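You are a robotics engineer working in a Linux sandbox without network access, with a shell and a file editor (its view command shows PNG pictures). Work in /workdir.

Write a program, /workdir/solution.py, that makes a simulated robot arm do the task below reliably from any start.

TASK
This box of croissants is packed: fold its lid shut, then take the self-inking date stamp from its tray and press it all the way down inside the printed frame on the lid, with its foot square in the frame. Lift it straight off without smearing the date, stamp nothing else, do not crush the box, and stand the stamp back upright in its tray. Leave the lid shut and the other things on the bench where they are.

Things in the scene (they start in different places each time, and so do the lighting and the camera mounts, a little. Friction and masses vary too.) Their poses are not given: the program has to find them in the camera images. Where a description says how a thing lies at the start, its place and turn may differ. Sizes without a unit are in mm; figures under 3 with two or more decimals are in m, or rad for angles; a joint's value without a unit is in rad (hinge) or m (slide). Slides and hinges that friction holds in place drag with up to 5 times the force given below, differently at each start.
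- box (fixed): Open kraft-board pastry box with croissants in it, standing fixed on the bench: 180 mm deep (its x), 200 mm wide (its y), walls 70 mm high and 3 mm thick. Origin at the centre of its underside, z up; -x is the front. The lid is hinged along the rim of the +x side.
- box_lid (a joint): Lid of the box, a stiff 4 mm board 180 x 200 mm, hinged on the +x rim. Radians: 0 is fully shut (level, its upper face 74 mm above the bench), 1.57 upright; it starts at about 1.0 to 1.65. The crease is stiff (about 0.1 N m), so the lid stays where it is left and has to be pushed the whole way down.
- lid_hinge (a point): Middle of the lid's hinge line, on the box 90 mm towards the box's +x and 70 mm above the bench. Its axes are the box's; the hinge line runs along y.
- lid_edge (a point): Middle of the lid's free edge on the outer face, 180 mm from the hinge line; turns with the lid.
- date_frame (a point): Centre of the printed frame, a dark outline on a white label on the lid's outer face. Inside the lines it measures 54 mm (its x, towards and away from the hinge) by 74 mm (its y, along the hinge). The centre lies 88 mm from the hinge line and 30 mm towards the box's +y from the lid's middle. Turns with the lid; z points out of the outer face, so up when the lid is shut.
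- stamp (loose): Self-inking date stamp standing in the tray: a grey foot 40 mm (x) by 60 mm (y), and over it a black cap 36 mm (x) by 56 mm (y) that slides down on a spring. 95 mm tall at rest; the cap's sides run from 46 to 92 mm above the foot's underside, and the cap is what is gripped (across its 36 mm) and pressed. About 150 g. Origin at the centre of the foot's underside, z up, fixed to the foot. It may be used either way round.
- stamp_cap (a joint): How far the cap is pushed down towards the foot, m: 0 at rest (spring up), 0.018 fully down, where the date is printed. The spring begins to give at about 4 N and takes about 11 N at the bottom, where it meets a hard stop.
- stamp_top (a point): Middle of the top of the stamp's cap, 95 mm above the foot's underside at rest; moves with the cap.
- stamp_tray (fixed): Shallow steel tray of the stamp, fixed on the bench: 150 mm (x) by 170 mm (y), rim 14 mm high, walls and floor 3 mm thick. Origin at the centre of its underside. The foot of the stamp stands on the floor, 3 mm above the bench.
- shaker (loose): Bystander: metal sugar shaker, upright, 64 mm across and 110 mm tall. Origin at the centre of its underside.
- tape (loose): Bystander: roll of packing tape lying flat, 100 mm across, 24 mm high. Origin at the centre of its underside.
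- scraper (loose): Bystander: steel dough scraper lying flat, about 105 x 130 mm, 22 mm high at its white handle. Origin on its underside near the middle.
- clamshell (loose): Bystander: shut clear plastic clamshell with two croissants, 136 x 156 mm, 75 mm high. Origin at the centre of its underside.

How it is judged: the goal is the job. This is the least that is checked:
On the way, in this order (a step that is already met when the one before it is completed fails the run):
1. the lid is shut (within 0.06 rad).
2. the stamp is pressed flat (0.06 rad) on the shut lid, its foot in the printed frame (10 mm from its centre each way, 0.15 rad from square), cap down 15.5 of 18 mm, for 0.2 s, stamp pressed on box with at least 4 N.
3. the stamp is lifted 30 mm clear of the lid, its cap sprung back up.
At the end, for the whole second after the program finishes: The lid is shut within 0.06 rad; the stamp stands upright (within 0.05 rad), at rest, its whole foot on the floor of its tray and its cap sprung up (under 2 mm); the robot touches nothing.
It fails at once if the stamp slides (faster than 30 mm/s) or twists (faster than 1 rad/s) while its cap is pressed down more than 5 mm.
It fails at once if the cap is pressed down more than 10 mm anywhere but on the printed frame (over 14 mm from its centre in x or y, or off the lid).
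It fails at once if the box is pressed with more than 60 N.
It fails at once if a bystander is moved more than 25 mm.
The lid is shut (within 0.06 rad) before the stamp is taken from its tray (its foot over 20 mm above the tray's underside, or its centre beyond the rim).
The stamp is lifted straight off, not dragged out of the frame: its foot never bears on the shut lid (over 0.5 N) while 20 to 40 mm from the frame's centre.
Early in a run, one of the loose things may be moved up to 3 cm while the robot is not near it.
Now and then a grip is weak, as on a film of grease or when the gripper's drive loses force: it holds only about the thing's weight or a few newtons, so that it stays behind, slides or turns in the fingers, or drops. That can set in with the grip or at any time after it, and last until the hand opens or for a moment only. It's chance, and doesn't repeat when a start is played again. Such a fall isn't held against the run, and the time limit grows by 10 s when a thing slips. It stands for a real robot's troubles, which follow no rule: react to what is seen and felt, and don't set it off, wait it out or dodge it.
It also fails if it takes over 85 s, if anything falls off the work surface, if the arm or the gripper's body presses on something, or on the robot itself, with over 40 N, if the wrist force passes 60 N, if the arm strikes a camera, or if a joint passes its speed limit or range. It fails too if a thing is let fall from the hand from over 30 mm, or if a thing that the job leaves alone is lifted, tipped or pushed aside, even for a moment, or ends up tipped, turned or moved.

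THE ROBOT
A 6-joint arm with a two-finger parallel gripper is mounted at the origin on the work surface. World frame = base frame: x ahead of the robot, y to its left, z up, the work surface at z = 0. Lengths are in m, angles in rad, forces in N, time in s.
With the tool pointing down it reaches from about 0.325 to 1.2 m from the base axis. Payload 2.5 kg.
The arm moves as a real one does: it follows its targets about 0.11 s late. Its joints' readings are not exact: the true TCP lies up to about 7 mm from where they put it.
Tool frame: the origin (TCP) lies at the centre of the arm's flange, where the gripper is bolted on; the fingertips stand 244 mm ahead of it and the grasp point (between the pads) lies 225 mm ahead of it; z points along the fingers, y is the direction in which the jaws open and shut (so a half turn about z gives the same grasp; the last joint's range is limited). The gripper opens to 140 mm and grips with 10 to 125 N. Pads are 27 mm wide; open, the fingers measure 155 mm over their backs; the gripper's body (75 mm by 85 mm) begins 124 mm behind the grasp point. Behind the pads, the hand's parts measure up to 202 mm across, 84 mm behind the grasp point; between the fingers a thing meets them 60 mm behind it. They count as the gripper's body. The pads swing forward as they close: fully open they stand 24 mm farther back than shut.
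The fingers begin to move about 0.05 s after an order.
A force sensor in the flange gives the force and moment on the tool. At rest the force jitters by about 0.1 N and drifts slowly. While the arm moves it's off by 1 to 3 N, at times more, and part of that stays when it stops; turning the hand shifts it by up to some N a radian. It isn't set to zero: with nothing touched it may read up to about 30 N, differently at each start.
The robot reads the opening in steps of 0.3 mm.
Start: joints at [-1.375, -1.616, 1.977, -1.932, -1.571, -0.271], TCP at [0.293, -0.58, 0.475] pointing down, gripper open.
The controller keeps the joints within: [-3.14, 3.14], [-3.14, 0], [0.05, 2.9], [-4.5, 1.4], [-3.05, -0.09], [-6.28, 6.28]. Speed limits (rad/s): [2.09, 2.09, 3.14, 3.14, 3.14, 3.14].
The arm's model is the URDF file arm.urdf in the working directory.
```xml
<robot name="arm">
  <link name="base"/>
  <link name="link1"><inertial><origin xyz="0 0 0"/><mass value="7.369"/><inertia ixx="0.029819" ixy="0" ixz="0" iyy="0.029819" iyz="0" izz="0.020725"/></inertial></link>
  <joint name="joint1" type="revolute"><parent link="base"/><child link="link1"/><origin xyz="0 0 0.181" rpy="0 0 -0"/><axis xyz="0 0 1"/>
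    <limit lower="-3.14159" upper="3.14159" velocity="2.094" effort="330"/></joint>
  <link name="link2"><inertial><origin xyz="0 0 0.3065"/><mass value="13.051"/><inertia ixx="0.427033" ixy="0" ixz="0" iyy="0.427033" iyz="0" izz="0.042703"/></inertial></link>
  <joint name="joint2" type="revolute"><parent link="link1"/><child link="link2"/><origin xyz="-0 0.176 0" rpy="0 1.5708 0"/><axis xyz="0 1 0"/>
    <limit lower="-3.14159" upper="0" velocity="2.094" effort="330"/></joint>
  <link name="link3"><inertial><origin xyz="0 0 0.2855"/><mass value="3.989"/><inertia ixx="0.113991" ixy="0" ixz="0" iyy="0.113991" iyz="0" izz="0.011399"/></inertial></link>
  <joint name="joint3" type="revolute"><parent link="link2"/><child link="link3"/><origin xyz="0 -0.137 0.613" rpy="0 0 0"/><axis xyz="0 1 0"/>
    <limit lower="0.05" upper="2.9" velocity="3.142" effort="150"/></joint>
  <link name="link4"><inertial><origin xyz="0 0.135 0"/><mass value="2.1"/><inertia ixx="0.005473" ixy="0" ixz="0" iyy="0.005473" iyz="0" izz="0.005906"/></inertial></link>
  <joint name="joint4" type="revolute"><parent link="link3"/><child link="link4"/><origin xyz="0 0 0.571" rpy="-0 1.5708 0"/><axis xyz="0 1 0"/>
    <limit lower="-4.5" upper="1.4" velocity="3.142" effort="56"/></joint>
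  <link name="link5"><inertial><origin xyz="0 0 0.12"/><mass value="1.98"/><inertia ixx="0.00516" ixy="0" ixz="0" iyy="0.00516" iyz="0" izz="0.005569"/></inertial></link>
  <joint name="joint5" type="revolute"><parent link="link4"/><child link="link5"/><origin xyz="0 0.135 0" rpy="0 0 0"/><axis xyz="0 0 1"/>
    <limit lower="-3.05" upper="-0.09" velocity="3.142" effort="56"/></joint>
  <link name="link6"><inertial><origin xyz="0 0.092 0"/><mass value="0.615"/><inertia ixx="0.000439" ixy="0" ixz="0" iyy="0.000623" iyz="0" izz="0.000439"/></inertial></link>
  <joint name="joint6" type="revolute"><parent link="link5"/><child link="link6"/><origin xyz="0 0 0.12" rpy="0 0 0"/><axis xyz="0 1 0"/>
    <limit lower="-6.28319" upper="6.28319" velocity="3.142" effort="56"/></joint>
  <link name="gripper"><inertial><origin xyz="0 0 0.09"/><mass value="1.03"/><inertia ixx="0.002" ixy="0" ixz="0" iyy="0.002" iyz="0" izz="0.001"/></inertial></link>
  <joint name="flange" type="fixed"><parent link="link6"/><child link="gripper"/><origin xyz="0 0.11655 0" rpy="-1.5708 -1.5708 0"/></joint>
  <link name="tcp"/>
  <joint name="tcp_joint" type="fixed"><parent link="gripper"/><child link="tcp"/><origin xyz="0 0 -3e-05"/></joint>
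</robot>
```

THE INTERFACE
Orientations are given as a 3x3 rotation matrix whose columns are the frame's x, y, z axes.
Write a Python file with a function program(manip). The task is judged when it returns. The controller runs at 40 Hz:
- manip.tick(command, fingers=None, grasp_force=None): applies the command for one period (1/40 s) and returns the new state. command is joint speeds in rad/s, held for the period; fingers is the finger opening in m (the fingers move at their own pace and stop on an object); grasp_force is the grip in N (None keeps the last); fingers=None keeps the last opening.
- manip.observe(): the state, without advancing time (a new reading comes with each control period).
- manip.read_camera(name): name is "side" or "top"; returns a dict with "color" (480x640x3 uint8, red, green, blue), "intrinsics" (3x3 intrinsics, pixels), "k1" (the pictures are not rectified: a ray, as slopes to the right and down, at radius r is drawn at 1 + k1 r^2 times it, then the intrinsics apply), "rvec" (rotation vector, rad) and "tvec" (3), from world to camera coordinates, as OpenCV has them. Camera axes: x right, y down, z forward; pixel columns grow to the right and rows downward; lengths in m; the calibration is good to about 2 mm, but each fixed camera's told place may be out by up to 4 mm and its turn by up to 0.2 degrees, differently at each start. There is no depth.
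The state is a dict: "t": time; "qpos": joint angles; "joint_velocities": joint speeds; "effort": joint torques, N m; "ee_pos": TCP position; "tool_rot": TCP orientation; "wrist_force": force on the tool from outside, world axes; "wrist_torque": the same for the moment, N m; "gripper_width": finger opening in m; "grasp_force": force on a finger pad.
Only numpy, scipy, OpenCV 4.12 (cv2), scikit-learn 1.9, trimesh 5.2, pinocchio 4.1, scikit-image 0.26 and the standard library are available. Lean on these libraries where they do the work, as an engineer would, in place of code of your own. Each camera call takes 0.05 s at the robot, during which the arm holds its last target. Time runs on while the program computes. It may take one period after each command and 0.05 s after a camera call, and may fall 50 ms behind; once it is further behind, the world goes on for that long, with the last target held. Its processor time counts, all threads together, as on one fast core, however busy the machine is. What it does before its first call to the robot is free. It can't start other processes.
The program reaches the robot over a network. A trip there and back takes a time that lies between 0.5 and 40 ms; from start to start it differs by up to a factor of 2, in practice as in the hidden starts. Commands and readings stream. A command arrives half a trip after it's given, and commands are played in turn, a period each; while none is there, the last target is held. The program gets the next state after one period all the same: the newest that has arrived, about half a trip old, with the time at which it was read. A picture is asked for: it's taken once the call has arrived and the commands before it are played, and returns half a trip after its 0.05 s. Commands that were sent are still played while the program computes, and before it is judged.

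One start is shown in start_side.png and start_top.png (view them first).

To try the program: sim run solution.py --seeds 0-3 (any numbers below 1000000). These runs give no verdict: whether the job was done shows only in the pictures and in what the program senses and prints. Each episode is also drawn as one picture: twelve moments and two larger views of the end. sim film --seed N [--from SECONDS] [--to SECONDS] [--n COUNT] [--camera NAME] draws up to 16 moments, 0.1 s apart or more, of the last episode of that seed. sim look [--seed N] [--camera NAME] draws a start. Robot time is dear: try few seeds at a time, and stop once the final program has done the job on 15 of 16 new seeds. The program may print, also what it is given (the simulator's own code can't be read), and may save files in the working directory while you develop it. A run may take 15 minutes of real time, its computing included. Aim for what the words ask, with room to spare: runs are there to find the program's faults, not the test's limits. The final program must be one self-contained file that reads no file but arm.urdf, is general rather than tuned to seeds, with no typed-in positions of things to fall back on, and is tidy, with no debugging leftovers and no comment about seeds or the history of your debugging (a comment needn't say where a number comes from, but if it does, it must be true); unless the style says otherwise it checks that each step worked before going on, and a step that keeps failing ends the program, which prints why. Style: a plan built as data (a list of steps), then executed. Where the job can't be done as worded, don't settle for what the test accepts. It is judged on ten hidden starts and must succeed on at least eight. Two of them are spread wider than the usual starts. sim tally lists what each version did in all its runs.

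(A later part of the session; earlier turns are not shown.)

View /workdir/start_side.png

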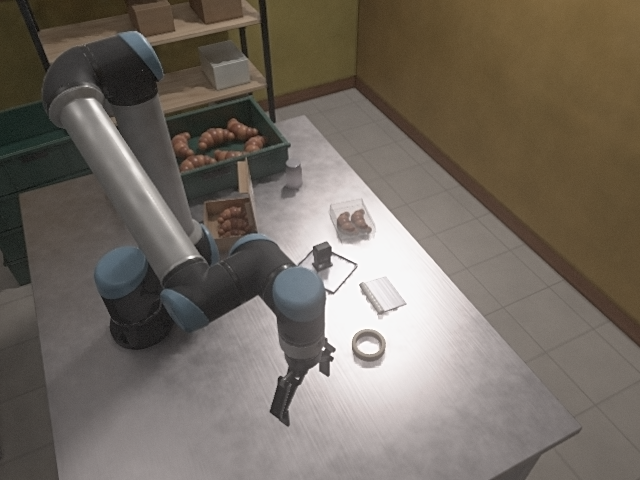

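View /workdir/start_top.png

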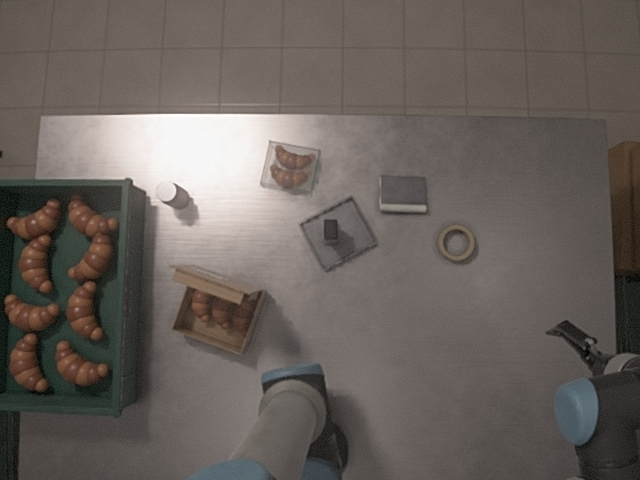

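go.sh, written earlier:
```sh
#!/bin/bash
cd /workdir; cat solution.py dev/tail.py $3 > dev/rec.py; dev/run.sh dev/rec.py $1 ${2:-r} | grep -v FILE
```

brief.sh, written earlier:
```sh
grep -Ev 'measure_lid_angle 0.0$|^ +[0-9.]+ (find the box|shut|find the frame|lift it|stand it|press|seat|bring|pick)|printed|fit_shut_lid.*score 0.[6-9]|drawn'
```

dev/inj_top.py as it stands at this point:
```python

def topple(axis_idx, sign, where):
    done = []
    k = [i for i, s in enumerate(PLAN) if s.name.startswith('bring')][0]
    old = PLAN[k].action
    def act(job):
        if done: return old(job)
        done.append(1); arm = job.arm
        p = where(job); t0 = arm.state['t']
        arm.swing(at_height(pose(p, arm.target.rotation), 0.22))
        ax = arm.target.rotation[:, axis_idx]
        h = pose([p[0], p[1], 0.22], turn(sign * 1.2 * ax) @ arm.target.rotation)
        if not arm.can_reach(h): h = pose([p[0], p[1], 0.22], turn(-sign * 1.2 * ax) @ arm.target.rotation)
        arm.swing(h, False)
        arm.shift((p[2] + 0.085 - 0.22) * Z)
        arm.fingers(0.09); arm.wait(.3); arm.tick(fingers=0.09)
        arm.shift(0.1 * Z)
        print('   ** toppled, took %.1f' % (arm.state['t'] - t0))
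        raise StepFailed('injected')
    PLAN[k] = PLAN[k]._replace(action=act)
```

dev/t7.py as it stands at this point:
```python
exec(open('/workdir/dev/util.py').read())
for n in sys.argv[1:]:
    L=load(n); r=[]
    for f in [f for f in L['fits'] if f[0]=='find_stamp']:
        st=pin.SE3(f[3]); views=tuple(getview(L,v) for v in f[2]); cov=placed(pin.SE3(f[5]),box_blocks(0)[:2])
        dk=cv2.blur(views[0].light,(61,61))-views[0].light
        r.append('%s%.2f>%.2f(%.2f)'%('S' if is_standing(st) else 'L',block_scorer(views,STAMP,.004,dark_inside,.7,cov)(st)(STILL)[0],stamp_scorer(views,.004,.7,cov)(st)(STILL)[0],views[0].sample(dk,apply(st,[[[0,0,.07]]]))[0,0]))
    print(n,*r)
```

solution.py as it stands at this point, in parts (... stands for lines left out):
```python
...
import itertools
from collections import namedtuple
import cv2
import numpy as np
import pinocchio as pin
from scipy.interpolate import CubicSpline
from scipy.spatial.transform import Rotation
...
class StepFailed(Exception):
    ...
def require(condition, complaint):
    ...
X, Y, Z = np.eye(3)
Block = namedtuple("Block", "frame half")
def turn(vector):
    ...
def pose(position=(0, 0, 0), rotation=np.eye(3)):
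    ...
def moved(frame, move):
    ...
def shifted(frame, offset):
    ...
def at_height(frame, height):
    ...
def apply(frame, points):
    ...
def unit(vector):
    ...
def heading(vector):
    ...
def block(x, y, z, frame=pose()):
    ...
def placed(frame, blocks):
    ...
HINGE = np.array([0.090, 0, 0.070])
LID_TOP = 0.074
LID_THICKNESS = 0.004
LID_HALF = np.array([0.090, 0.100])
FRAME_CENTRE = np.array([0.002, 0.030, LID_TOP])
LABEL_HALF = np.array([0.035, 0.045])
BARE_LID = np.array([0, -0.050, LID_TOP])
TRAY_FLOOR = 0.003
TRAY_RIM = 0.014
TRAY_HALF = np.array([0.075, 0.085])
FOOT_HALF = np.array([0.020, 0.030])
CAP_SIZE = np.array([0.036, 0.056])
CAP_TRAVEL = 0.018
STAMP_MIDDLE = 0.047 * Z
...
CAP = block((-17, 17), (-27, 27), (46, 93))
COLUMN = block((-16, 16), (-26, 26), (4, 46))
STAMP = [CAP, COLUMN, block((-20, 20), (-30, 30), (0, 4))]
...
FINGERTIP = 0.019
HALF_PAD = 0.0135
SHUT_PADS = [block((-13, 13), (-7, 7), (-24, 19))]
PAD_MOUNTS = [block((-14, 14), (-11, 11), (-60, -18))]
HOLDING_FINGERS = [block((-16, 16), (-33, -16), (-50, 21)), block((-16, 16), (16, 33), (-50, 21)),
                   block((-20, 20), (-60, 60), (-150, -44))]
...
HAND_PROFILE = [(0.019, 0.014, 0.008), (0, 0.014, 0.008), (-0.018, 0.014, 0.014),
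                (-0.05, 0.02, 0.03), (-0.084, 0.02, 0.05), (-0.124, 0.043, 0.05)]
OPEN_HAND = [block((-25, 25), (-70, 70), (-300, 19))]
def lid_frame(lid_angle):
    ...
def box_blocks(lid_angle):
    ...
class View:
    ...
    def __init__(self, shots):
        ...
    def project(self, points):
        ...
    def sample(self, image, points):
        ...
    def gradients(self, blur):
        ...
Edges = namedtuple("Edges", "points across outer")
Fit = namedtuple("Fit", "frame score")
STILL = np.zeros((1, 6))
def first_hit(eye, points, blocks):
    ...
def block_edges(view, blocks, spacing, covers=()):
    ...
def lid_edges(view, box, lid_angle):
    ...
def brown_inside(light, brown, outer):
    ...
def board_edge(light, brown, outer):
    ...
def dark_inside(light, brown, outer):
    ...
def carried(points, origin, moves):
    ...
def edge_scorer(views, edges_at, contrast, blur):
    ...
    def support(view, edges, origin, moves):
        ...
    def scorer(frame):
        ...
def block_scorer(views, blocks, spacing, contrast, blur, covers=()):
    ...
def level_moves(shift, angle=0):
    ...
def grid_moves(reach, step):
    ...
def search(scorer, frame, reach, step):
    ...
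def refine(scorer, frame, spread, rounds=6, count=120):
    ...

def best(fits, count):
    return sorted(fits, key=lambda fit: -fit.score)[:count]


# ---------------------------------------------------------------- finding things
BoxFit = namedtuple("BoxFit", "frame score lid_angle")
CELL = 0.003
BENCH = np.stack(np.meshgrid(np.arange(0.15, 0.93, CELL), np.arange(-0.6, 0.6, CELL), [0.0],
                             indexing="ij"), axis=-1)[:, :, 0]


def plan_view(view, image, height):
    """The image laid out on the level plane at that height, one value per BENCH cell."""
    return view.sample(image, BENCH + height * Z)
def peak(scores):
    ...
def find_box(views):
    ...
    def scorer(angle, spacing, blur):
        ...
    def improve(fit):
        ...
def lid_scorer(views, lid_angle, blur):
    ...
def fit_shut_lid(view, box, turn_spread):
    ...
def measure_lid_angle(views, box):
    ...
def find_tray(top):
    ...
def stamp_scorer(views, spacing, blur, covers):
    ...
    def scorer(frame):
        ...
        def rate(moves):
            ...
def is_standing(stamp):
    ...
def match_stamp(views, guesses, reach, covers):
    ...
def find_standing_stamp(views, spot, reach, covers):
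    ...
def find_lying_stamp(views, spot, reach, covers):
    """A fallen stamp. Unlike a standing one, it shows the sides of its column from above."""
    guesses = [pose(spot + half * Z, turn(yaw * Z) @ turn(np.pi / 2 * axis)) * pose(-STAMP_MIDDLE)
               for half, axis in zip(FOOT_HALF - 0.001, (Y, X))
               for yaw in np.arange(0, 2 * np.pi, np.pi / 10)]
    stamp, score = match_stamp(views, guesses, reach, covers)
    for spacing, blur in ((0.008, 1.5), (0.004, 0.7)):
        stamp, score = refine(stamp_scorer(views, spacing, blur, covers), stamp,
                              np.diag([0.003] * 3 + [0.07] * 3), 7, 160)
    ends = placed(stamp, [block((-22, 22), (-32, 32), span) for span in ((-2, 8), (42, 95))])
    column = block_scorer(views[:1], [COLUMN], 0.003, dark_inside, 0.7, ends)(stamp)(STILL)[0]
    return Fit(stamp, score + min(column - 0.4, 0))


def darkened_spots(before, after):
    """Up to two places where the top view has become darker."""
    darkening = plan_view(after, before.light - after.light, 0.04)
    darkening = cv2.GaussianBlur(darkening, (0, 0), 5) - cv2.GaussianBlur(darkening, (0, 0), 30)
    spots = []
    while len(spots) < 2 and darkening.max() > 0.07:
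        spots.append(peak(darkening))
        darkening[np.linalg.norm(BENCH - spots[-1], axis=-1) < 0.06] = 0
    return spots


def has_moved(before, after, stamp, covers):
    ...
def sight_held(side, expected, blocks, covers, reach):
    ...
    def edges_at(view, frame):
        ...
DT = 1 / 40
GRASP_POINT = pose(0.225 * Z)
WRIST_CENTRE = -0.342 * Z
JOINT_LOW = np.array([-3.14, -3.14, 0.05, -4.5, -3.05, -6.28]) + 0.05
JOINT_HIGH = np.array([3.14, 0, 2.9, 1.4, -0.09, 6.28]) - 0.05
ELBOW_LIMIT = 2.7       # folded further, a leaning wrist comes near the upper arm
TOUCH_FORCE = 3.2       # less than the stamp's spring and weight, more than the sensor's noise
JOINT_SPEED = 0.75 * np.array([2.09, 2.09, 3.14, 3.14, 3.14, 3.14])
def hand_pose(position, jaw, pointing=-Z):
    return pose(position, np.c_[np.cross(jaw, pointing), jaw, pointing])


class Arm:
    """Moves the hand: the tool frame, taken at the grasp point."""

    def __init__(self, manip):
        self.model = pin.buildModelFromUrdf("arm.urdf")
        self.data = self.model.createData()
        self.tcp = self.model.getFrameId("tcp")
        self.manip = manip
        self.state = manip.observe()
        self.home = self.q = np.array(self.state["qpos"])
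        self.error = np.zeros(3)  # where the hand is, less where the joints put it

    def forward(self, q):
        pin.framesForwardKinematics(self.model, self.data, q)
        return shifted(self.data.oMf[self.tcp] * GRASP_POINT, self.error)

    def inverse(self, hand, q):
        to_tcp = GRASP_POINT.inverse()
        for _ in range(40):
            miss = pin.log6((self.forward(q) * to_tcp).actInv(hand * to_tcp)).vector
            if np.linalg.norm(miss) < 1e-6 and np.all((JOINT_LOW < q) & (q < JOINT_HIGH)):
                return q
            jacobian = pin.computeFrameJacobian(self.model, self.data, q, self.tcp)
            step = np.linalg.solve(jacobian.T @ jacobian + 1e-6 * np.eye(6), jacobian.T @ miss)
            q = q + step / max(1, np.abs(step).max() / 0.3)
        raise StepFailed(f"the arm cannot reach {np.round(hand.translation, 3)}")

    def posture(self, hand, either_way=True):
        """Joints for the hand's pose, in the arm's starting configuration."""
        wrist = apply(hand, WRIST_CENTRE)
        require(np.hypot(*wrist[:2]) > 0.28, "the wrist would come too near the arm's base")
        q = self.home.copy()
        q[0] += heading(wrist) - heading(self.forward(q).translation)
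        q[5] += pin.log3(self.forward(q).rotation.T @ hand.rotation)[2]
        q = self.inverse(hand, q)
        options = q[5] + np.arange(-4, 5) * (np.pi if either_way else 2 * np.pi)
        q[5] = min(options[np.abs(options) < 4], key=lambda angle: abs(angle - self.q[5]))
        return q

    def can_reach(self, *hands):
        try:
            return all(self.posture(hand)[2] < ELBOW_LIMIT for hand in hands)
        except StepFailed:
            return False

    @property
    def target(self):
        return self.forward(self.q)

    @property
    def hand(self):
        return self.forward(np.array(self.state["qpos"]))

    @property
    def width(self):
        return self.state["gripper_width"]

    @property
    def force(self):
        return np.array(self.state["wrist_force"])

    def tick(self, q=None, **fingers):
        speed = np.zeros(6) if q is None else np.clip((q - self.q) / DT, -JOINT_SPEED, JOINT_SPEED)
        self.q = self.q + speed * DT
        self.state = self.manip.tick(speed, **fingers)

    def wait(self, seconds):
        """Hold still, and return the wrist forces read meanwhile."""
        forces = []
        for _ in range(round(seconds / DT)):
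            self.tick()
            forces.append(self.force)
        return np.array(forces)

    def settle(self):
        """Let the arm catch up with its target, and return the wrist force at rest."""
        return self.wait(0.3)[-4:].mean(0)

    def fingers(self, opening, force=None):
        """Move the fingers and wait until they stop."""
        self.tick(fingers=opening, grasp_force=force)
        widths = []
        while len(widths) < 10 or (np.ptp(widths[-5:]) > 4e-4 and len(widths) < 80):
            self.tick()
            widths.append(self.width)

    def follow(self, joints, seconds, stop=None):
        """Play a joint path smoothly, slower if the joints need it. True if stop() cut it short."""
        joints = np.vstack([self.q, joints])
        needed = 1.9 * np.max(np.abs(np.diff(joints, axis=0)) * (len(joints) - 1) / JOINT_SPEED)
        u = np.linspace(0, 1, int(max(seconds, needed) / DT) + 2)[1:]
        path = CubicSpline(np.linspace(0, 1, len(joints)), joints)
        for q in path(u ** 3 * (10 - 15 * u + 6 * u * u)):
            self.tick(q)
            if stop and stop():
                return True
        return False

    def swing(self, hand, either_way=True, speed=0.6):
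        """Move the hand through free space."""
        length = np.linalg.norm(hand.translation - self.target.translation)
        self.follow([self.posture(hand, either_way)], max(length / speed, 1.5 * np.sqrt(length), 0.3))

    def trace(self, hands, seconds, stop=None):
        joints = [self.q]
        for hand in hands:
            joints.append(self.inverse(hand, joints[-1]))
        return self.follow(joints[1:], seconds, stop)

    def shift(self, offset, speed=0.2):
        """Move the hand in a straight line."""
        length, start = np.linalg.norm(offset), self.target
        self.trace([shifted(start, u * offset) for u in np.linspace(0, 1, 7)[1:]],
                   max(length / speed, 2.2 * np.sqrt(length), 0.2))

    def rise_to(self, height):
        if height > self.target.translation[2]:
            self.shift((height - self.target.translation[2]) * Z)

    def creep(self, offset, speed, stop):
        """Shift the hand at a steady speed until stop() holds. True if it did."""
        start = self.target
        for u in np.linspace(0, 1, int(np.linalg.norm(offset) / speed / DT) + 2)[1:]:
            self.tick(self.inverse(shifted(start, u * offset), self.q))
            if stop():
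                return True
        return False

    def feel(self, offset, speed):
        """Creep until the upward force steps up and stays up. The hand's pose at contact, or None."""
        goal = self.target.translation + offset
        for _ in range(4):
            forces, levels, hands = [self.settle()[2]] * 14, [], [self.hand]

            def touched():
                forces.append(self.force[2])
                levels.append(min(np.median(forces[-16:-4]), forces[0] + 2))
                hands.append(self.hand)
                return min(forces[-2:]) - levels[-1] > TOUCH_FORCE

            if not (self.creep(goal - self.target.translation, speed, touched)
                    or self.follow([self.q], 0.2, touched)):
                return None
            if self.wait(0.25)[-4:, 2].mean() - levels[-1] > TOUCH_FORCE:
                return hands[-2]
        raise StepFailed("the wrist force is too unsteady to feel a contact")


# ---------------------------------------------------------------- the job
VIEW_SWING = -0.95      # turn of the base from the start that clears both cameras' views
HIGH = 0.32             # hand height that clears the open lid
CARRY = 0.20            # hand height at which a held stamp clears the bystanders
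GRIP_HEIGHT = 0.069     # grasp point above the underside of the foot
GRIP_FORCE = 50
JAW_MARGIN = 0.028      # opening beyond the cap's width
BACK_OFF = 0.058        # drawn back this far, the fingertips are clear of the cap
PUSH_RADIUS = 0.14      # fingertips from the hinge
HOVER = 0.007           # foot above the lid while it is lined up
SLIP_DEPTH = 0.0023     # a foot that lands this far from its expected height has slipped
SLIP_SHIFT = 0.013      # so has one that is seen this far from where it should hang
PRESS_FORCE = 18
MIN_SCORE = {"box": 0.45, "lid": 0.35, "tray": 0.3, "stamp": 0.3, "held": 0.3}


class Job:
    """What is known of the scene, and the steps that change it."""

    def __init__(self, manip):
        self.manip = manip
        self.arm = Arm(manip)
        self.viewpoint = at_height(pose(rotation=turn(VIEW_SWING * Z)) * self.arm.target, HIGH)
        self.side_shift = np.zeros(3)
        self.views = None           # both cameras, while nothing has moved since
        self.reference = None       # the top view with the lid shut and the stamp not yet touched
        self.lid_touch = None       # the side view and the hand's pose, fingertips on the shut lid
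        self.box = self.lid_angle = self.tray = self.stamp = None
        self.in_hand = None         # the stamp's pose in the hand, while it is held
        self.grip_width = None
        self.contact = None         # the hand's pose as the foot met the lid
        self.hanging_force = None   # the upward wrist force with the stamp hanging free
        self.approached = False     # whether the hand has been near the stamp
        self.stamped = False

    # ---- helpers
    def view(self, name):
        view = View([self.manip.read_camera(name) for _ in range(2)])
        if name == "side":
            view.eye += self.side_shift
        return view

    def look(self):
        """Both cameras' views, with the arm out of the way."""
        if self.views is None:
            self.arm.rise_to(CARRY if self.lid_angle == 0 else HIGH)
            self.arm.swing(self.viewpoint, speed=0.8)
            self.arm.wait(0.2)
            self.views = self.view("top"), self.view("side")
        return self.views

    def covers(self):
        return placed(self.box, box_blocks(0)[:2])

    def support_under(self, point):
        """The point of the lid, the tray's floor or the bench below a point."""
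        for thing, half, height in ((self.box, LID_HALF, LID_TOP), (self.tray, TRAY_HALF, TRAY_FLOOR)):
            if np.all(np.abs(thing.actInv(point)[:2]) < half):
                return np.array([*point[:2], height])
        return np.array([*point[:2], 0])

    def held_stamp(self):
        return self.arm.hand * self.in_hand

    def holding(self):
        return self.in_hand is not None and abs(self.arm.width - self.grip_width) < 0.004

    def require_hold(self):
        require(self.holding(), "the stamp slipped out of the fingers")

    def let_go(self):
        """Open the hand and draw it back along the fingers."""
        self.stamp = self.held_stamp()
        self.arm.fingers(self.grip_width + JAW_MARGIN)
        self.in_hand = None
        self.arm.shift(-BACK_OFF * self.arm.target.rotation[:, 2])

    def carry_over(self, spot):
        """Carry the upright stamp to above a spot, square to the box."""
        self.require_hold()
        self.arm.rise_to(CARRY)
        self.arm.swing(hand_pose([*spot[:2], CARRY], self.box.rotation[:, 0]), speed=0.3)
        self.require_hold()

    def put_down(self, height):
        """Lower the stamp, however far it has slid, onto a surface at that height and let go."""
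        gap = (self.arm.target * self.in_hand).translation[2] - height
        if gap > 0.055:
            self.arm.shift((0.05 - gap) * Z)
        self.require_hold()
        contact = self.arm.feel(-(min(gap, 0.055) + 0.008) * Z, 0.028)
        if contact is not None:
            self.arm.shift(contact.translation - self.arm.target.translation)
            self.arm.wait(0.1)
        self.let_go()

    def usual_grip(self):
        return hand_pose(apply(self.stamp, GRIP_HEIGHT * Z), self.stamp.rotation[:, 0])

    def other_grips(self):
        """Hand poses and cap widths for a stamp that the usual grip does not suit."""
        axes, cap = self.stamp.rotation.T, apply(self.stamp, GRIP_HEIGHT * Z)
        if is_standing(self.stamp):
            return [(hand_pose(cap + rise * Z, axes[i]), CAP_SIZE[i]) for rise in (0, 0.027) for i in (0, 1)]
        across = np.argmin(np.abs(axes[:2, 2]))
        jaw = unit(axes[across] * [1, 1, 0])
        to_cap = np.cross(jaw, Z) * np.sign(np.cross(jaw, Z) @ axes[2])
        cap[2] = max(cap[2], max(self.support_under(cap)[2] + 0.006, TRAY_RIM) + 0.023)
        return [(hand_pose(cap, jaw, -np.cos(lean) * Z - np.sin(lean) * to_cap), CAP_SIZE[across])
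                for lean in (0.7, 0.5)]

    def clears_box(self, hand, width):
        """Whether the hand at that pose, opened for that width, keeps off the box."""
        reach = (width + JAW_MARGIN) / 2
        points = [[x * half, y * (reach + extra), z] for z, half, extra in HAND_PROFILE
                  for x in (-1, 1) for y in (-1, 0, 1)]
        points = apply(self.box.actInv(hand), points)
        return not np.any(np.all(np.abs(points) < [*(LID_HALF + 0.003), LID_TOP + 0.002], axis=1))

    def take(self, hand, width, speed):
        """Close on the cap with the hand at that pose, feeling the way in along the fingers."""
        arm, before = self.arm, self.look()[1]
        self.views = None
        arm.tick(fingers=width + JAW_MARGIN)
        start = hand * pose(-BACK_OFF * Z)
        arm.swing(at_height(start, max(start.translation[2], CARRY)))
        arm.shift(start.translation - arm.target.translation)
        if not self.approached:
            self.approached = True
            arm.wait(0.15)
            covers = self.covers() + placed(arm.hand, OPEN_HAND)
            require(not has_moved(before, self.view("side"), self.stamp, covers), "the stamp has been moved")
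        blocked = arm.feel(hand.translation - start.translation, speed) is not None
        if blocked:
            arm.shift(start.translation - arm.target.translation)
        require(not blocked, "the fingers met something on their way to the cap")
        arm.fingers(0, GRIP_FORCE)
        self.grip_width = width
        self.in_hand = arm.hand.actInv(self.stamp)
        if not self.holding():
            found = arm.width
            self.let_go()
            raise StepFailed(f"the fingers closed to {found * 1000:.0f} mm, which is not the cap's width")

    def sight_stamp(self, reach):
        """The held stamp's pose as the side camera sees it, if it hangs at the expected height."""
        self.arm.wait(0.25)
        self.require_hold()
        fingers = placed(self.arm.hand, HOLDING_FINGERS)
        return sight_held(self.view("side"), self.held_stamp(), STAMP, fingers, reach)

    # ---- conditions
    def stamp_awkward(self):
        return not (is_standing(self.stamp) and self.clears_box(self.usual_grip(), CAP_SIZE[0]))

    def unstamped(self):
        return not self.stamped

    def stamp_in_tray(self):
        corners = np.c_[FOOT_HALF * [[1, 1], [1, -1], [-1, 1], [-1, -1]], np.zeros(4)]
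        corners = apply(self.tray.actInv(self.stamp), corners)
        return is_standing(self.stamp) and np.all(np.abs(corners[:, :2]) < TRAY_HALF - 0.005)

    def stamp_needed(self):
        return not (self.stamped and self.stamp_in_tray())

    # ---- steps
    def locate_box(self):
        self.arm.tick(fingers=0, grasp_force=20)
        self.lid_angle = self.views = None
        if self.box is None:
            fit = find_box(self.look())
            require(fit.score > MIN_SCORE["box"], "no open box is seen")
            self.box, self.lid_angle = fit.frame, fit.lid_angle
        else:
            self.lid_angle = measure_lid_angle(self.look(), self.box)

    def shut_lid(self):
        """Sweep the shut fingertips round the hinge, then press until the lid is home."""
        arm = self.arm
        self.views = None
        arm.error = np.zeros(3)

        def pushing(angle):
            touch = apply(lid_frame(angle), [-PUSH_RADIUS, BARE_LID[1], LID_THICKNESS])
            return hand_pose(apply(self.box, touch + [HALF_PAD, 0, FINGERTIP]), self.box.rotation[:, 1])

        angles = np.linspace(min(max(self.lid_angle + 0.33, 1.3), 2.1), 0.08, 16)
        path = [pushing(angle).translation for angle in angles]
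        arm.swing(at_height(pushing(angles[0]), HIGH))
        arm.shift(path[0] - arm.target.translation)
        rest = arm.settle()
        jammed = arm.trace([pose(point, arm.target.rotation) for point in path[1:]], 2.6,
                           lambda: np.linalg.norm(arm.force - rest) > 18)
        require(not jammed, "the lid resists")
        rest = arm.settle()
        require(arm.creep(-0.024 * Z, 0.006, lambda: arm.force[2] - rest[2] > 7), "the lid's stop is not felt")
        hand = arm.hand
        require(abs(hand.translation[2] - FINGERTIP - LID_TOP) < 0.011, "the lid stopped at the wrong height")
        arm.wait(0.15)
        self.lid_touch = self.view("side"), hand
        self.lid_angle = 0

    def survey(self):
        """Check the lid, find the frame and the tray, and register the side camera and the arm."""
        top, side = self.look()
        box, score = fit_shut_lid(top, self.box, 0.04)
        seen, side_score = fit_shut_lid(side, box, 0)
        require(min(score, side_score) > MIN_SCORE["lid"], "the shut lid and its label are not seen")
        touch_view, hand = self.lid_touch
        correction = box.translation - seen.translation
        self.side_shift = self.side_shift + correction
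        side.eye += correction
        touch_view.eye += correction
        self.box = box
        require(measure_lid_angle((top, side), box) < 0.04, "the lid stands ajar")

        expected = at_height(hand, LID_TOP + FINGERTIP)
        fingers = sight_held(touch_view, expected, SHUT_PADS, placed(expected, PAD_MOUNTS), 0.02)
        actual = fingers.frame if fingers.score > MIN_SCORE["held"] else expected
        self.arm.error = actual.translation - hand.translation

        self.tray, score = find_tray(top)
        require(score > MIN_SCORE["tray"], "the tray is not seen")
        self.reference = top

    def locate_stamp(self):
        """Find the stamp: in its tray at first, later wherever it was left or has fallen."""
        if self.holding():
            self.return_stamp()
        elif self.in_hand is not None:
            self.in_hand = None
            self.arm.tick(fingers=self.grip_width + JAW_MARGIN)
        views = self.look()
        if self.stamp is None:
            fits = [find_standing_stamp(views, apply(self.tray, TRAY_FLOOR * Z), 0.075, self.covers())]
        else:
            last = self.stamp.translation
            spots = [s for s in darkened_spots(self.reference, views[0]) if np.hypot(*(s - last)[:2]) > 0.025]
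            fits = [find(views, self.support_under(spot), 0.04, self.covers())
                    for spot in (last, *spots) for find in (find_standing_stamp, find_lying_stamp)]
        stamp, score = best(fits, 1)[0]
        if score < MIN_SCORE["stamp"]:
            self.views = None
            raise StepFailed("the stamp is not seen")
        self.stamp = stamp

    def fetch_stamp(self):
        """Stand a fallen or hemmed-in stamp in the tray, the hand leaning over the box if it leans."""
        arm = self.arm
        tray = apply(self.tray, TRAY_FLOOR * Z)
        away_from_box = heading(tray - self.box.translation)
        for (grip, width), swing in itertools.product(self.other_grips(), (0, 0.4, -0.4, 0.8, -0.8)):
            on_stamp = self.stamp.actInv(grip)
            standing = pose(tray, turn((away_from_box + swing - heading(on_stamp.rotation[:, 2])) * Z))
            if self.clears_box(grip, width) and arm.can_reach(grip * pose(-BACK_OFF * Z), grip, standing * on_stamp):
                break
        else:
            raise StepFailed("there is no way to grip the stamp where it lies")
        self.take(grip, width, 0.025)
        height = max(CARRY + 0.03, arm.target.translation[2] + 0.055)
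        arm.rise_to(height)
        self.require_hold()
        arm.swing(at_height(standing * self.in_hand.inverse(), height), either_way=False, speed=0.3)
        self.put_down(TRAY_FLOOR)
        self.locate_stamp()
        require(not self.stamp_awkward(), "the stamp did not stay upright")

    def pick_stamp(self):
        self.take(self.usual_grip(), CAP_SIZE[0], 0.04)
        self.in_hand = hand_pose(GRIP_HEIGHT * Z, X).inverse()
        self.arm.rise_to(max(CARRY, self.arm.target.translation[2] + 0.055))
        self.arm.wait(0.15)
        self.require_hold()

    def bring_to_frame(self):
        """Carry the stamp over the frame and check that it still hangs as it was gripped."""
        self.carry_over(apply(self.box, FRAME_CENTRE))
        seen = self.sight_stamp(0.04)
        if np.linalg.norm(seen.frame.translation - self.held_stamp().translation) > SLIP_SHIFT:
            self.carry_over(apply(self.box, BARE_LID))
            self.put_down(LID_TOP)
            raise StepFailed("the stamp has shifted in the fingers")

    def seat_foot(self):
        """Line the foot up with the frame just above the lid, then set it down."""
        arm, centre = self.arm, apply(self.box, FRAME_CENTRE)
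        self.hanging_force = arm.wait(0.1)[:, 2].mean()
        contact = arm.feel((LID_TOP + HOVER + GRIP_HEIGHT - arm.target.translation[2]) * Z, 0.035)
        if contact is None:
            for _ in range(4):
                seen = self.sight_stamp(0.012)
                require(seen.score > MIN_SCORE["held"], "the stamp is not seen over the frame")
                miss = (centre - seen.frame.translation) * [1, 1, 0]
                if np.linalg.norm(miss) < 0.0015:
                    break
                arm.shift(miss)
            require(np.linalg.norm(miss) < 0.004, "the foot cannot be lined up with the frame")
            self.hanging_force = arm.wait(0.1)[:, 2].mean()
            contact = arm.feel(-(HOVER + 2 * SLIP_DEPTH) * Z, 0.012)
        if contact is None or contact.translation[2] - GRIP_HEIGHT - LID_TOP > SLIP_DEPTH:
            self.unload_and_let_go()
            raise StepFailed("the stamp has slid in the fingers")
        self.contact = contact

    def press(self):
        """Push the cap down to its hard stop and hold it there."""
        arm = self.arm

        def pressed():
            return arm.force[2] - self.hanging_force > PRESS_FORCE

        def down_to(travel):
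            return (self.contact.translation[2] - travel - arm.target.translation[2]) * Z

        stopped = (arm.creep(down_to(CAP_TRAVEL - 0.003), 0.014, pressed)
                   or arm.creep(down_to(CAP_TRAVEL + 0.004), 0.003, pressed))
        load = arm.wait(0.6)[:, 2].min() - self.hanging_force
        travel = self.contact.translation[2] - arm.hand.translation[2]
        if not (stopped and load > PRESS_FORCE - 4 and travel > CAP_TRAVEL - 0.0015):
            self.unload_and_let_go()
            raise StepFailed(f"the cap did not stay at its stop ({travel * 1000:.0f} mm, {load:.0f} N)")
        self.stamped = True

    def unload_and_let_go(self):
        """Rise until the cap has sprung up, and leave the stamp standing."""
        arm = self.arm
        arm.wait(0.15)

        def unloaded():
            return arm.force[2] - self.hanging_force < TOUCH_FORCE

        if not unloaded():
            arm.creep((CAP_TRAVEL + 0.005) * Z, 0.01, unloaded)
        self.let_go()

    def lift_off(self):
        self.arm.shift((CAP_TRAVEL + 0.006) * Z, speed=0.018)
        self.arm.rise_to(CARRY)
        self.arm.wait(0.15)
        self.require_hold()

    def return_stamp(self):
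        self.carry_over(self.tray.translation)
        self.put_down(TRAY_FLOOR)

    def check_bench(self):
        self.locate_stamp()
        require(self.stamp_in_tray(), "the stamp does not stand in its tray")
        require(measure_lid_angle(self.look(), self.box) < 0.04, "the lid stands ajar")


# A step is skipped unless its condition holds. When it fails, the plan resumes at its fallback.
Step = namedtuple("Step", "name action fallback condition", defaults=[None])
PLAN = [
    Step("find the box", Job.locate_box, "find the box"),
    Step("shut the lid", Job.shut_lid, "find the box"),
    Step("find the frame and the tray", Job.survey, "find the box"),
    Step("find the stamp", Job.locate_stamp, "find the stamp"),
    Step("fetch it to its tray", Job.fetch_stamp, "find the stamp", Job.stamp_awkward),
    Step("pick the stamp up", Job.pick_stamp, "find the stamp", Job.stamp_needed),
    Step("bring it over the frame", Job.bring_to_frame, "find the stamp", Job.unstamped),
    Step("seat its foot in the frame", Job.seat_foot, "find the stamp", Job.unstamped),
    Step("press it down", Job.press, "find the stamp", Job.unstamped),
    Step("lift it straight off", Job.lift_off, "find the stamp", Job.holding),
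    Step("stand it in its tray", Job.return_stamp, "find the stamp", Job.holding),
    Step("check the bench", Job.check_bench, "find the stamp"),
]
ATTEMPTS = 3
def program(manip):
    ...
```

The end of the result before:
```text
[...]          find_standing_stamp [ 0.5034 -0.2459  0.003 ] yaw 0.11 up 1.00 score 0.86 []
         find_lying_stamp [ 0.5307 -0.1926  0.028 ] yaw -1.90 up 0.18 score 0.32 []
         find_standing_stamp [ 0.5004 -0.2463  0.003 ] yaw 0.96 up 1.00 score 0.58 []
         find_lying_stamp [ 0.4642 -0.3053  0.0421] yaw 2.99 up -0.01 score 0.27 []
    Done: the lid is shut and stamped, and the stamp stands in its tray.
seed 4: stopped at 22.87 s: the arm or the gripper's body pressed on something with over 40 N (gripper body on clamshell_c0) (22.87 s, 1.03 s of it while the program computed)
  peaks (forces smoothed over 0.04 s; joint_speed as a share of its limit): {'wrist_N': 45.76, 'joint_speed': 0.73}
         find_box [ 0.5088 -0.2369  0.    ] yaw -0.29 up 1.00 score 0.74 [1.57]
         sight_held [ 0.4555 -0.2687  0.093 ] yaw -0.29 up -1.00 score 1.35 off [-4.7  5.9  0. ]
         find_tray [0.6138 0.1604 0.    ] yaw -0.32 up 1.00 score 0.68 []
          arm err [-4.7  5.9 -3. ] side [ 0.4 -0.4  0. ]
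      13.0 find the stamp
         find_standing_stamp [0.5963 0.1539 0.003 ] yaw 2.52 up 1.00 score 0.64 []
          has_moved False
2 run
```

```bash
cd /workdir; python - <<'E'
s=open('/workdir/solution.py').read()
def rep(a,b):
    global s
    assert s.count(a)==1,a
    s=s.replace(a,b)
rep('''    return Fit(stamp, score + min(column - 0.4, 0))
''','''    slope = max(abs(stamp.rotation[2, 2]) - 0.2, 0)
    return Fit(stamp, score + min(column - 0.4, 0) - slope - LYING_HANDICAP)
''')
rep('''CELL = 0.003
''','''LYING_HANDICAP = 0.08   # a lying stamp's fit has more freedom than a standing one's
CELL = 0.003
''')
open('/workdir/solution.py','w').write(s)
E
cat > dev/inj_top.py <<'E'

def topple(i, lean_heading, p):
    done = []
    k = [n for n, s in enumerate(PLAN) if s.name.startswith('pick')][0]
    old = PLAN[k].action
    def act(job):
        if done: return old(job)
        done.append(1); arm = job.arm
        g, w = job.other_grips()[i]
        job.take(g, w, .04); t0 = arm.state['t']; arm.rise_to(0.22)
        d = turn(lean_heading * Z) @ X
        arm.swing(hand_pose([*p, .22], np.cross(Z, d), -np.cos(1.05) * Z - np.sin(1.05) * d))
        arm.shift((0.085 - 0.22) * Z)
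        arm.fingers(0.1); arm.wait(.2); arm.shift(0.1 * Z)
        print('   ** toppled, took %.1f' % (arm.state['t'] - t0))
        raise StepFailed('injected')
    PLAN[k] = PLAN[k]._replace(action=act)
E
(cat dev/inj_top.py; echo "topple(1,-1.3,(.44,-.24))") > dev/inj_c.py
(cat dev/inj_top.py; echo "topple(0,-0.3,(.40,-.27))") > dev/inj_d.py
(cat dev/inj_top.py; echo "topple(1,1.5,(.42,-.30))") > dev/inj_g.py
(dev/go.sh 1-1 c dev/inj_c.py; dev/go.sh 16-16 d dev/inj_d.py;  dev/go.sh 12-12 g dev/inj_g.py) | bash dev/brief.sh | grep -v sight_held
```

```text
seed 1: ran (74.51 s, 3.1 s of it while the program computed)
  peaks (forces smoothed over 0.04 s; joint_speed as a share of its limit): {'wrist_N': 21.84, 'joint_speed': 0.74}
         find_box [0.5161 0.2539 0.    ] yaw 0.36 up 1.00 score 0.67 [1.57]
         find_tray [ 0.5277 -0.0393  0.    ] yaw -0.12 up 1.00 score 0.64 []
          arm err [-6.4  9.4 -3. ] side [-1.4 12.6  0. ]
      15.2 find the stamp
         find_standing_stamp [ 0.5314 -0.044   0.003 ] yaw 1.07 up 1.00 score 0.78 []
          has_moved False
       ** toppled, took 4.2
    25.3 s: could not pick the stamp up: injected
      25.3 find the stamp
          darkened_spots [array([ 0.453, -0.255,  0.   ]), array([ 0.453, -0.195,  0.   ])]
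         find_standing_stamp [ 0.5702 -0.099   0.003 ] yaw 2.96 up 1.00 score 0.09 []
         find_lying_stamp [ 0.5783 -0.0376  0.012 ] yaw 0.45 up -0.08 score -0.05 []
         find_standing_stamp [ 0.4497 -0.2498  0.    ] yaw 1.50 up 1.00 score 0.59 []
         find_lying_stamp [ 0.4547 -0.1857  0.0122] yaw -2.30 up 0.07 score 0.70 []
         find_standing_stamp [ 0.4487 -0.2488  0.    ] yaw 1.53 up 1.00 score 0.53 []
         find_lying_stamp [ 0.4547 -0.1857  0.0122] yaw -2.30 up 0.07 score 0.70 []
      27.4 fetch it to its tray
          darkened_spots [array([ 0.546, -0.021,  0.   ]), array([ 0.15 , -0.066,  0.   ])]
         find_standing_stamp [ 0.5272 -0.0354  0.003 ] yaw 1.55 up 1.00 score 0.76 []
         find_lying_stamp [ 0.5976 -0.0445  0.0304] yaw -1.70 up -0.02 score 0.04 []
         find_standing_stamp [ 0.5272 -0.0354  0.003 ] yaw 1.56 up 1.00 score 0.76 []
         find_lying_stamp [ 0.5977 -0.045   0.0306] yaw -1.71 up -0.03 score 0.04 []
         find_standing_stamp [ 0.1681 -0.1009  0.    ] yaw 0.81 up 1.00 score 0.40 []
         find_lying_stamp [ 0.1218 -0.0553  0.0425] yaw 0.82 up -0.05 score 0.38 []
          contact dz 0.9
          travel 18.7 force 20.8
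      69.2 check the bench
          darkened_spots [array([ 0.528, -0.015,  0.   ]), array([ 0.15 , -0.066,  0.   ])]
         find_standing_stamp [ 0.5273 -0.0384  0.003 ] yaw 0.28 up 1.00 score 0.63 []
         find_lying_stamp [0.5518 0.0133 0.0085] yaw -1.54 up 0.30 score -0.11 []
         find_standing_stamp [ 0.167  -0.0997  0.    ] yaw 0.83 up 1.00 score 0.40 []
         find_lying_stamp [ 0.1213 -0.0589  0.046 ] yaw 0.85 up -0.05 score 0.30 []
    Done: the lid is shut and stamped, and the stamp stands in its tray.
1 run
seed 16: ran (75.41 s, 4.69 s of it while the program computed)
  peaks (forces smoothed over 0.04 s; joint_speed as a share of its limit): {'wrist_N': 22.61, 'joint_speed': 0.73}
         find_box [0.5493 0.1767 0.    ] yaw -0.12 up 1.00 score 0.82 [1.39]
         find_tray [ 0.4171 -0.0626  0.    ] yaw 0.33 up 1.00 score 0.66 []
          arm err [-5.5 -2.5 -2.9] side [-1.2 -3.4  0. ]
      14.5 find the stamp
         find_standing_stamp [ 0.443  -0.0829  0.003 ] yaw 3.10 up 1.00 score 0.81 []
          has_moved False
       ** toppled, took 4.1
    24.9 s: could not pick the stamp up: injected
      24.9 find the stamp
          darkened_spots [array([ 0.417, -0.264,  0.   ]), array([ 0.369, -0.228,  0.   ])]
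         find_standing_stamp [ 0.4807 -0.1085  0.003 ] yaw 1.87 up 1.00 score 0.10 []
         find_lying_stamp [ 0.4249 -0.1329  0.0377] yaw 1.91 up 0.03 score 0.10 []
         find_standing_stamp [ 0.4225 -0.2619  0.    ] yaw -0.17 up 1.00 score 0.52 []
         find_lying_stamp [ 0.3602 -0.2398  0.026 ] yaw 1.01 up -0.06 score 0.59 []
         find_standing_stamp [ 0.4131 -0.2689  0.    ] yaw 1.12 up 1.00 score 0.51 []
         find_lying_stamp [ 0.3601 -0.24    0.0261] yaw 1.01 up -0.07 score 0.58 []
      27.4 fetch it to its tray
          darkened_spots [array([ 0.411, -0.048,  0.   ]), array([0.423, 0.012, 0.   ])]
         find_standing_stamp [ 0.4161 -0.0594  0.003 ] yaw 2.63 up 1.00 score 0.83 []
         find_lying_stamp [4.384e-01 1.000e-04 2.340e-02] yaw -0.40 up 0.04 score 0.52 []
         find_standing_stamp [ 0.4207 -0.0503  0.003 ] yaw 2.67 up 1.00 score 0.52 []
         find_lying_stamp [ 0.4379 -0.001   0.0222] yaw -0.40 up 0.07 score 0.52 []
          contact dz 0.9
          travel 18.5 force 21.6
      69.6 check the bench
          darkened_spots [array([ 0.411, -0.051,  0.   ]), array([0.42 , 0.009, 0.   ])]
         find_standing_stamp [ 0.4167 -0.062   0.003 ] yaw 3.05 up 1.00 score 0.83 []
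         find_lying_stamp [ 0.4335 -0.0005  0.0232] yaw -0.23 up 0.04 score 0.40 []
         find_standing_stamp [ 0.4175 -0.0543  0.003 ] yaw -0.11 up 1.00 score 0.56 []
         find_lying_stamp [ 0.4334 -0.0011  0.0237] yaw -0.23 up 0.05 score 0.38 []
    Done: the lid is shut and stamped, and the stamp stands in its tray.
1 run
seed 12: ran (73.83 s, 3.14 s of it while the program computed)
  peaks (forces smoothed over 0.04 s; joint_speed as a share of its limit): {'wrist_N': 20.29, 'joint_speed': 0.74}
         find_box [0.5673 0.2194 0.    ] yaw -0.25 up 1.00 score 0.72 [1.12]
         find_tray [ 0.5918 -0.0282  0.    ] yaw -0.37 up 1.00 score 0.68 []
          arm err [-2.7  3.4 -3.1] side [ 8.7 -3.5  0. ]
      14.6 find the stamp
         find_standing_stamp [ 0.5982 -0.0788  0.003 ] yaw 2.29 up 1.00 score 0.67 []
          has_moved False
       ** toppled, took 3.8
    24.5 s: could not pick the stamp up: injected
      24.5 find the stamp
          darkened_spots [array([ 0.426, -0.276,  0.   ]), array([ 0.438, -0.336,  0.   ])]
         find_standing_stamp [ 0.6105 -0.1101  0.003 ] yaw 2.76 up 1.00 score 0.13 []
         find_lying_stamp [ 0.6483 -0.0507  0.0191] yaw -0.37 up 0.12 score 0.10 []
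         find_standing_stamp [ 0.4277 -0.273   0.    ] yaw 1.79 up 1.00 score 0.60 []
         find_lying_stamp [ 0.444  -0.3518  0.022 ] yaw -1.44 up -0.12 score 0.96 []
         find_standing_stamp [ 0.4364 -0.3152  0.    ] yaw 1.96 up 1.00 score 0.54 []
         find_lying_stamp [ 0.4441 -0.3517  0.0218] yaw -1.45 up -0.12 score 0.96 []
      27.3 fetch it to its tray
          darkened_spots [array([ 0.6  , -0.021,  0.   ]), array([0.579, 0.039, 0.   ])]
         find_standing_stamp [ 0.5941 -0.0276  0.003 ] yaw 1.62 up 1.00 score 0.80 []
         find_lying_stamp [ 0.6698 -0.0301  0.0229] yaw -1.59 up 0.03 score 0.06 []
         find_standing_stamp [ 0.5944 -0.0263  0.003 ] yaw 1.45 up 1.00 score 0.50 []
         find_lying_stamp [0.5857 0.0448 0.0059] yaw -1.69 up 0.16 score 0.38 []
          contact dz 0.7
          travel 18.4 force 20.2
      68.1 check the bench
          darkened_spots [array([ 0.591, -0.018,  0.   ]), array([0.579, 0.042, 0.   ])]
         find_standing_stamp [ 0.5894 -0.027   0.003 ] yaw -0.21 up 1.00 score 0.73 []
         find_lying_stamp [0.6197 0.0347 0.0242] yaw -0.31 up -0.00 score 0.22 []
         find_standing_stamp [ 0.5894 -0.0266  0.003 ] yaw -0.22 up 1.00 score 0.63 []
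         find_lying_stamp [0.6198 0.0346 0.0241] yaw -0.31 up -0.01 score 0.22 []
    Done: the lid is shut and stamped, and the stamp stands in its tray.
1 run
```

```bash
cd /workdir; python - <<'E'
s=open('/workdir/solution.py').read()
def rep(a,b):
    global s
    assert s.count(a)==1,a
    s=s.replace(a,b)
rep('''"""Up to two places where the top view has become darker."""''','''"""Up to two places, away from the arm's base, where the top view has become darker."""''')
rep('''    spots = []
''','''    darkening[np.linalg.norm(BENCH, axis=-1) < 0.28] = 0
    spots = []
''')
rep('''    def check_bench(self):
        self.locate_stamp()
        require(self.stamp_in_tray(), "the stamp does not stand in its tray")
''','''    def check_stamp(self):
        self.locate_stamp()
        require(self.stamp_in_tray(), "the stamp does not stand in its tray")

    def check_lid(self):
''')
rep('''    Step("check the bench", Job.check_bench, "find the stamp"),
''','''    Step("see it standing there", Job.check_stamp, "find the stamp"),
    Step("see the lid still shut", Job.check_lid, "find the box"),
''')
rep('''        require(measure_lid_angle((top, side), box) < 0.04, "the lid stands ajar")
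''','''        self.check_lid()
''')
rep('''self.box) < 0.04, "the lid''','''self.box) < LID_AJAR, "the lid''')
rep('''HOVER = ''','''LID_AJAR = 0.04
HOVER = ''')
# keep the helper with the other helpers
a=s.index('    def unload_and_let_go');b=s.index('    def lift_off')
blk=s[a:b]; s=s[:a]+s[b:]
rep('    def carry_over',blk+'    def carry_over')
open('/workdir/solution.py','w').write(s)
E
cat > dev/t11.py <<'E'
exec(open('/workdir/dev/util.py').read())
class M:
    def observe(s): return {'qpos':np.array([-1.375,-1.616,1.977,-1.932,-1.571,-0.271])}
j=Job(M());a=j.arm; r=np.random.default_rng(0); qv=a.posture(j.viewpoint); w=[9,9,9];bad=0
def low(q0,q1): return min(a.forward(q0+u*(q1-q0)).translation[2] for u in np.linspace(0,1,21))
for i in range(400):
    P=[np.array([r.uniform(.3,.72),r.uniform(-.42,.42)]) for _ in range(2)]
    if min(map(np.linalg.norm,P))<.33: continue
    H=lambda p,z:hand_pose([*p,z],turn(r.uniform(-4,4)*Z)@X)
    try:
        a.q=qv; w[0]=min(w[0],low(qv,a.posture(H(P[0],HIGH))))
        q0=a.posture(H(P[0],CARRY)); w[1]=min(w[1],low(qv,q0)); a.q=q0; w[2]=min(w[2],low(q0,a.posture(H(P[1],CARRY))))
    except StepFailed as e: bad+=1;print(e,P)
print(w,bad)
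E
python dev/t11.py
mk(){ cat dev/inj_base.py > dev/inj_$1.py; echo "$2" >> dev/inj_$1.py; }
mk f "inject('bring',0.5,3,0.039)"; mk h "inject('pick',0.0,22,0.040)"
(dev/go.sh 19-19 f dev/inj_f.py;  dev/go.sh 20-20 h dev/inj_h.py) | bash dev/brief.sh | grep -v lying
```

```text
[np.float64(0.31999906401003797), np.float64(0.1999993617987875), np.float64(0.19999932416722235)] 0
seed 19: ran (58.23 s, 2.77 s of it while the program computed)
  peaks (forces smoothed over 0.04 s; joint_speed as a share of its limit): {'wrist_N': 19.26, 'joint_speed': 0.73}
         find_box [0.5763 0.1774 0.    ] yaw -0.32 up 1.00 score 0.80 [1.39]
         sight_held [0.524  0.1474 0.093 ] yaw -0.32 up -1.00 score 1.45 off [-2.8  6.3  0. ]
         find_tray [ 0.5398 -0.1486  0.    ] yaw 0.03 up 1.00 score 0.64 []
          arm err [-2.8  6.3 -3. ] side [-0.7 -0.5  0. ]
      14.8 find the stamp
         find_standing_stamp [ 0.5645 -0.1162  0.003 ] yaw -0.11 up 1.00 score 0.64 []
          has_moved False
       ** injected at 22.4
         sight_held [0.576  0.1677 0.1308] yaw 2.83 up 1.00 score 0.88 off [-12.5 -34.    0. ]
    27.1 s: could not bring it over the frame: the stamp has shifted in the fingers
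      27.1 find the stamp
          darkened_spots [array([0.57 , 0.144, 0.   ]), array([0.573, 0.204, 0.   ])]
         find_standing_stamp [0.5589 0.1173 0.074 ] yaw -0.36 up 1.00 score 0.82 []
         find_standing_stamp [0.5669 0.1375 0.074 ] yaw 2.72 up 1.00 score 0.58 []
         sight_held [0.5907 0.2072 0.1308] yaw 2.83 up 1.00 score 0.62 off [2.1 5.5 0. ]
         sight_held [0.5889 0.2033 0.0809] yaw 2.83 up 1.00 score 0.89 off [0.4 1.6 0. ]
         sight_held [0.589  0.2023 0.0809] yaw 2.83 up 1.00 score 0.89 off [0.6 2.4 0. ]
          contact dz 0.3
          travel 18.3 force 20.3
      53.2 see it standing there
          darkened_spots [array([ 0.537, -0.153,  0.   ]), array([ 0.525, -0.093,  0.   ])]
         find_standing_stamp [ 0.5416 -0.1421  0.003 ] yaw 2.83 up 1.00 score 0.69 []
         find_standing_stamp [ 0.5416 -0.1421  0.003 ] yaw 2.83 up 1.00 score 0.70 []
      56.1 see the lid still shut
    Done: the lid is shut and stamped, and the stamp stands in its tray.
1 run
seed 20: ran (53.97 s, 2.37 s of it while the program computed)
  peaks (forces smoothed over 0.04 s; joint_speed as a share of its limit): {'wrist_N': 22.61, 'joint_speed': 0.73}
         find_box [0.4315 0.2187 0.    ] yaw -0.01 up 1.00 score 0.74 [1.]
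         sight_held [0.3917 0.1682 0.093 ] yaw -0.01 up -1.00 score 1.30 off [-3.7 -0.8  0. ]
         find_tray [ 0.5384 -0.1107  0.    ] yaw 0.48 up 1.00 score 0.60 []
          arm err [-3.7 -0.8 -2.7] side [0.4 3.2 0. ]
      14.8 find the stamp
         find_standing_stamp [ 0.5267 -0.1029  0.003 ] yaw 0.23 up 1.00 score 0.71 []
          has_moved False
       ** injected at 20.8
    21.7 s: could not pick the stamp up: the stamp slipped out of the fingers
      21.7 find the stamp
          darkened_spots []
         find_standing_stamp [ 0.5258 -0.1028  0.003 ] yaw 0.20 up 1.00 score 0.71 []
         sight_held [0.4346 0.2432 0.1309] yaw -3.13 up 1.00 score 0.62 off [ 1.7 -3.4  0. ]
         sight_held [0.4333 0.2418 0.0809] yaw -3.13 up 1.00 score 0.79 off [ 0.4 -4.7  0. ]
         sight_held [0.4329 0.246  0.0809] yaw -3.13 up 1.00 score 0.81 off [ 0.2 -5.2  0. ]
          contact dz 0.6
          travel 18.6 force 20.7
      48.4 see it standing there
          darkened_spots [array([ 0.555, -0.129,  0.   ]), array([ 0.597, -0.084,  0.   ])]
         find_standing_stamp [ 0.538  -0.1134  0.003 ] yaw 0.03 up 1.00 score 0.67 []
         find_standing_stamp [ 0.5489 -0.1043  0.003 ] yaw 1.51 up 1.00 score 0.38 []
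      51.4 see the lid still shut
    Done: the lid is shut and stamped, and the stamp stands in its tray.
1 run
```

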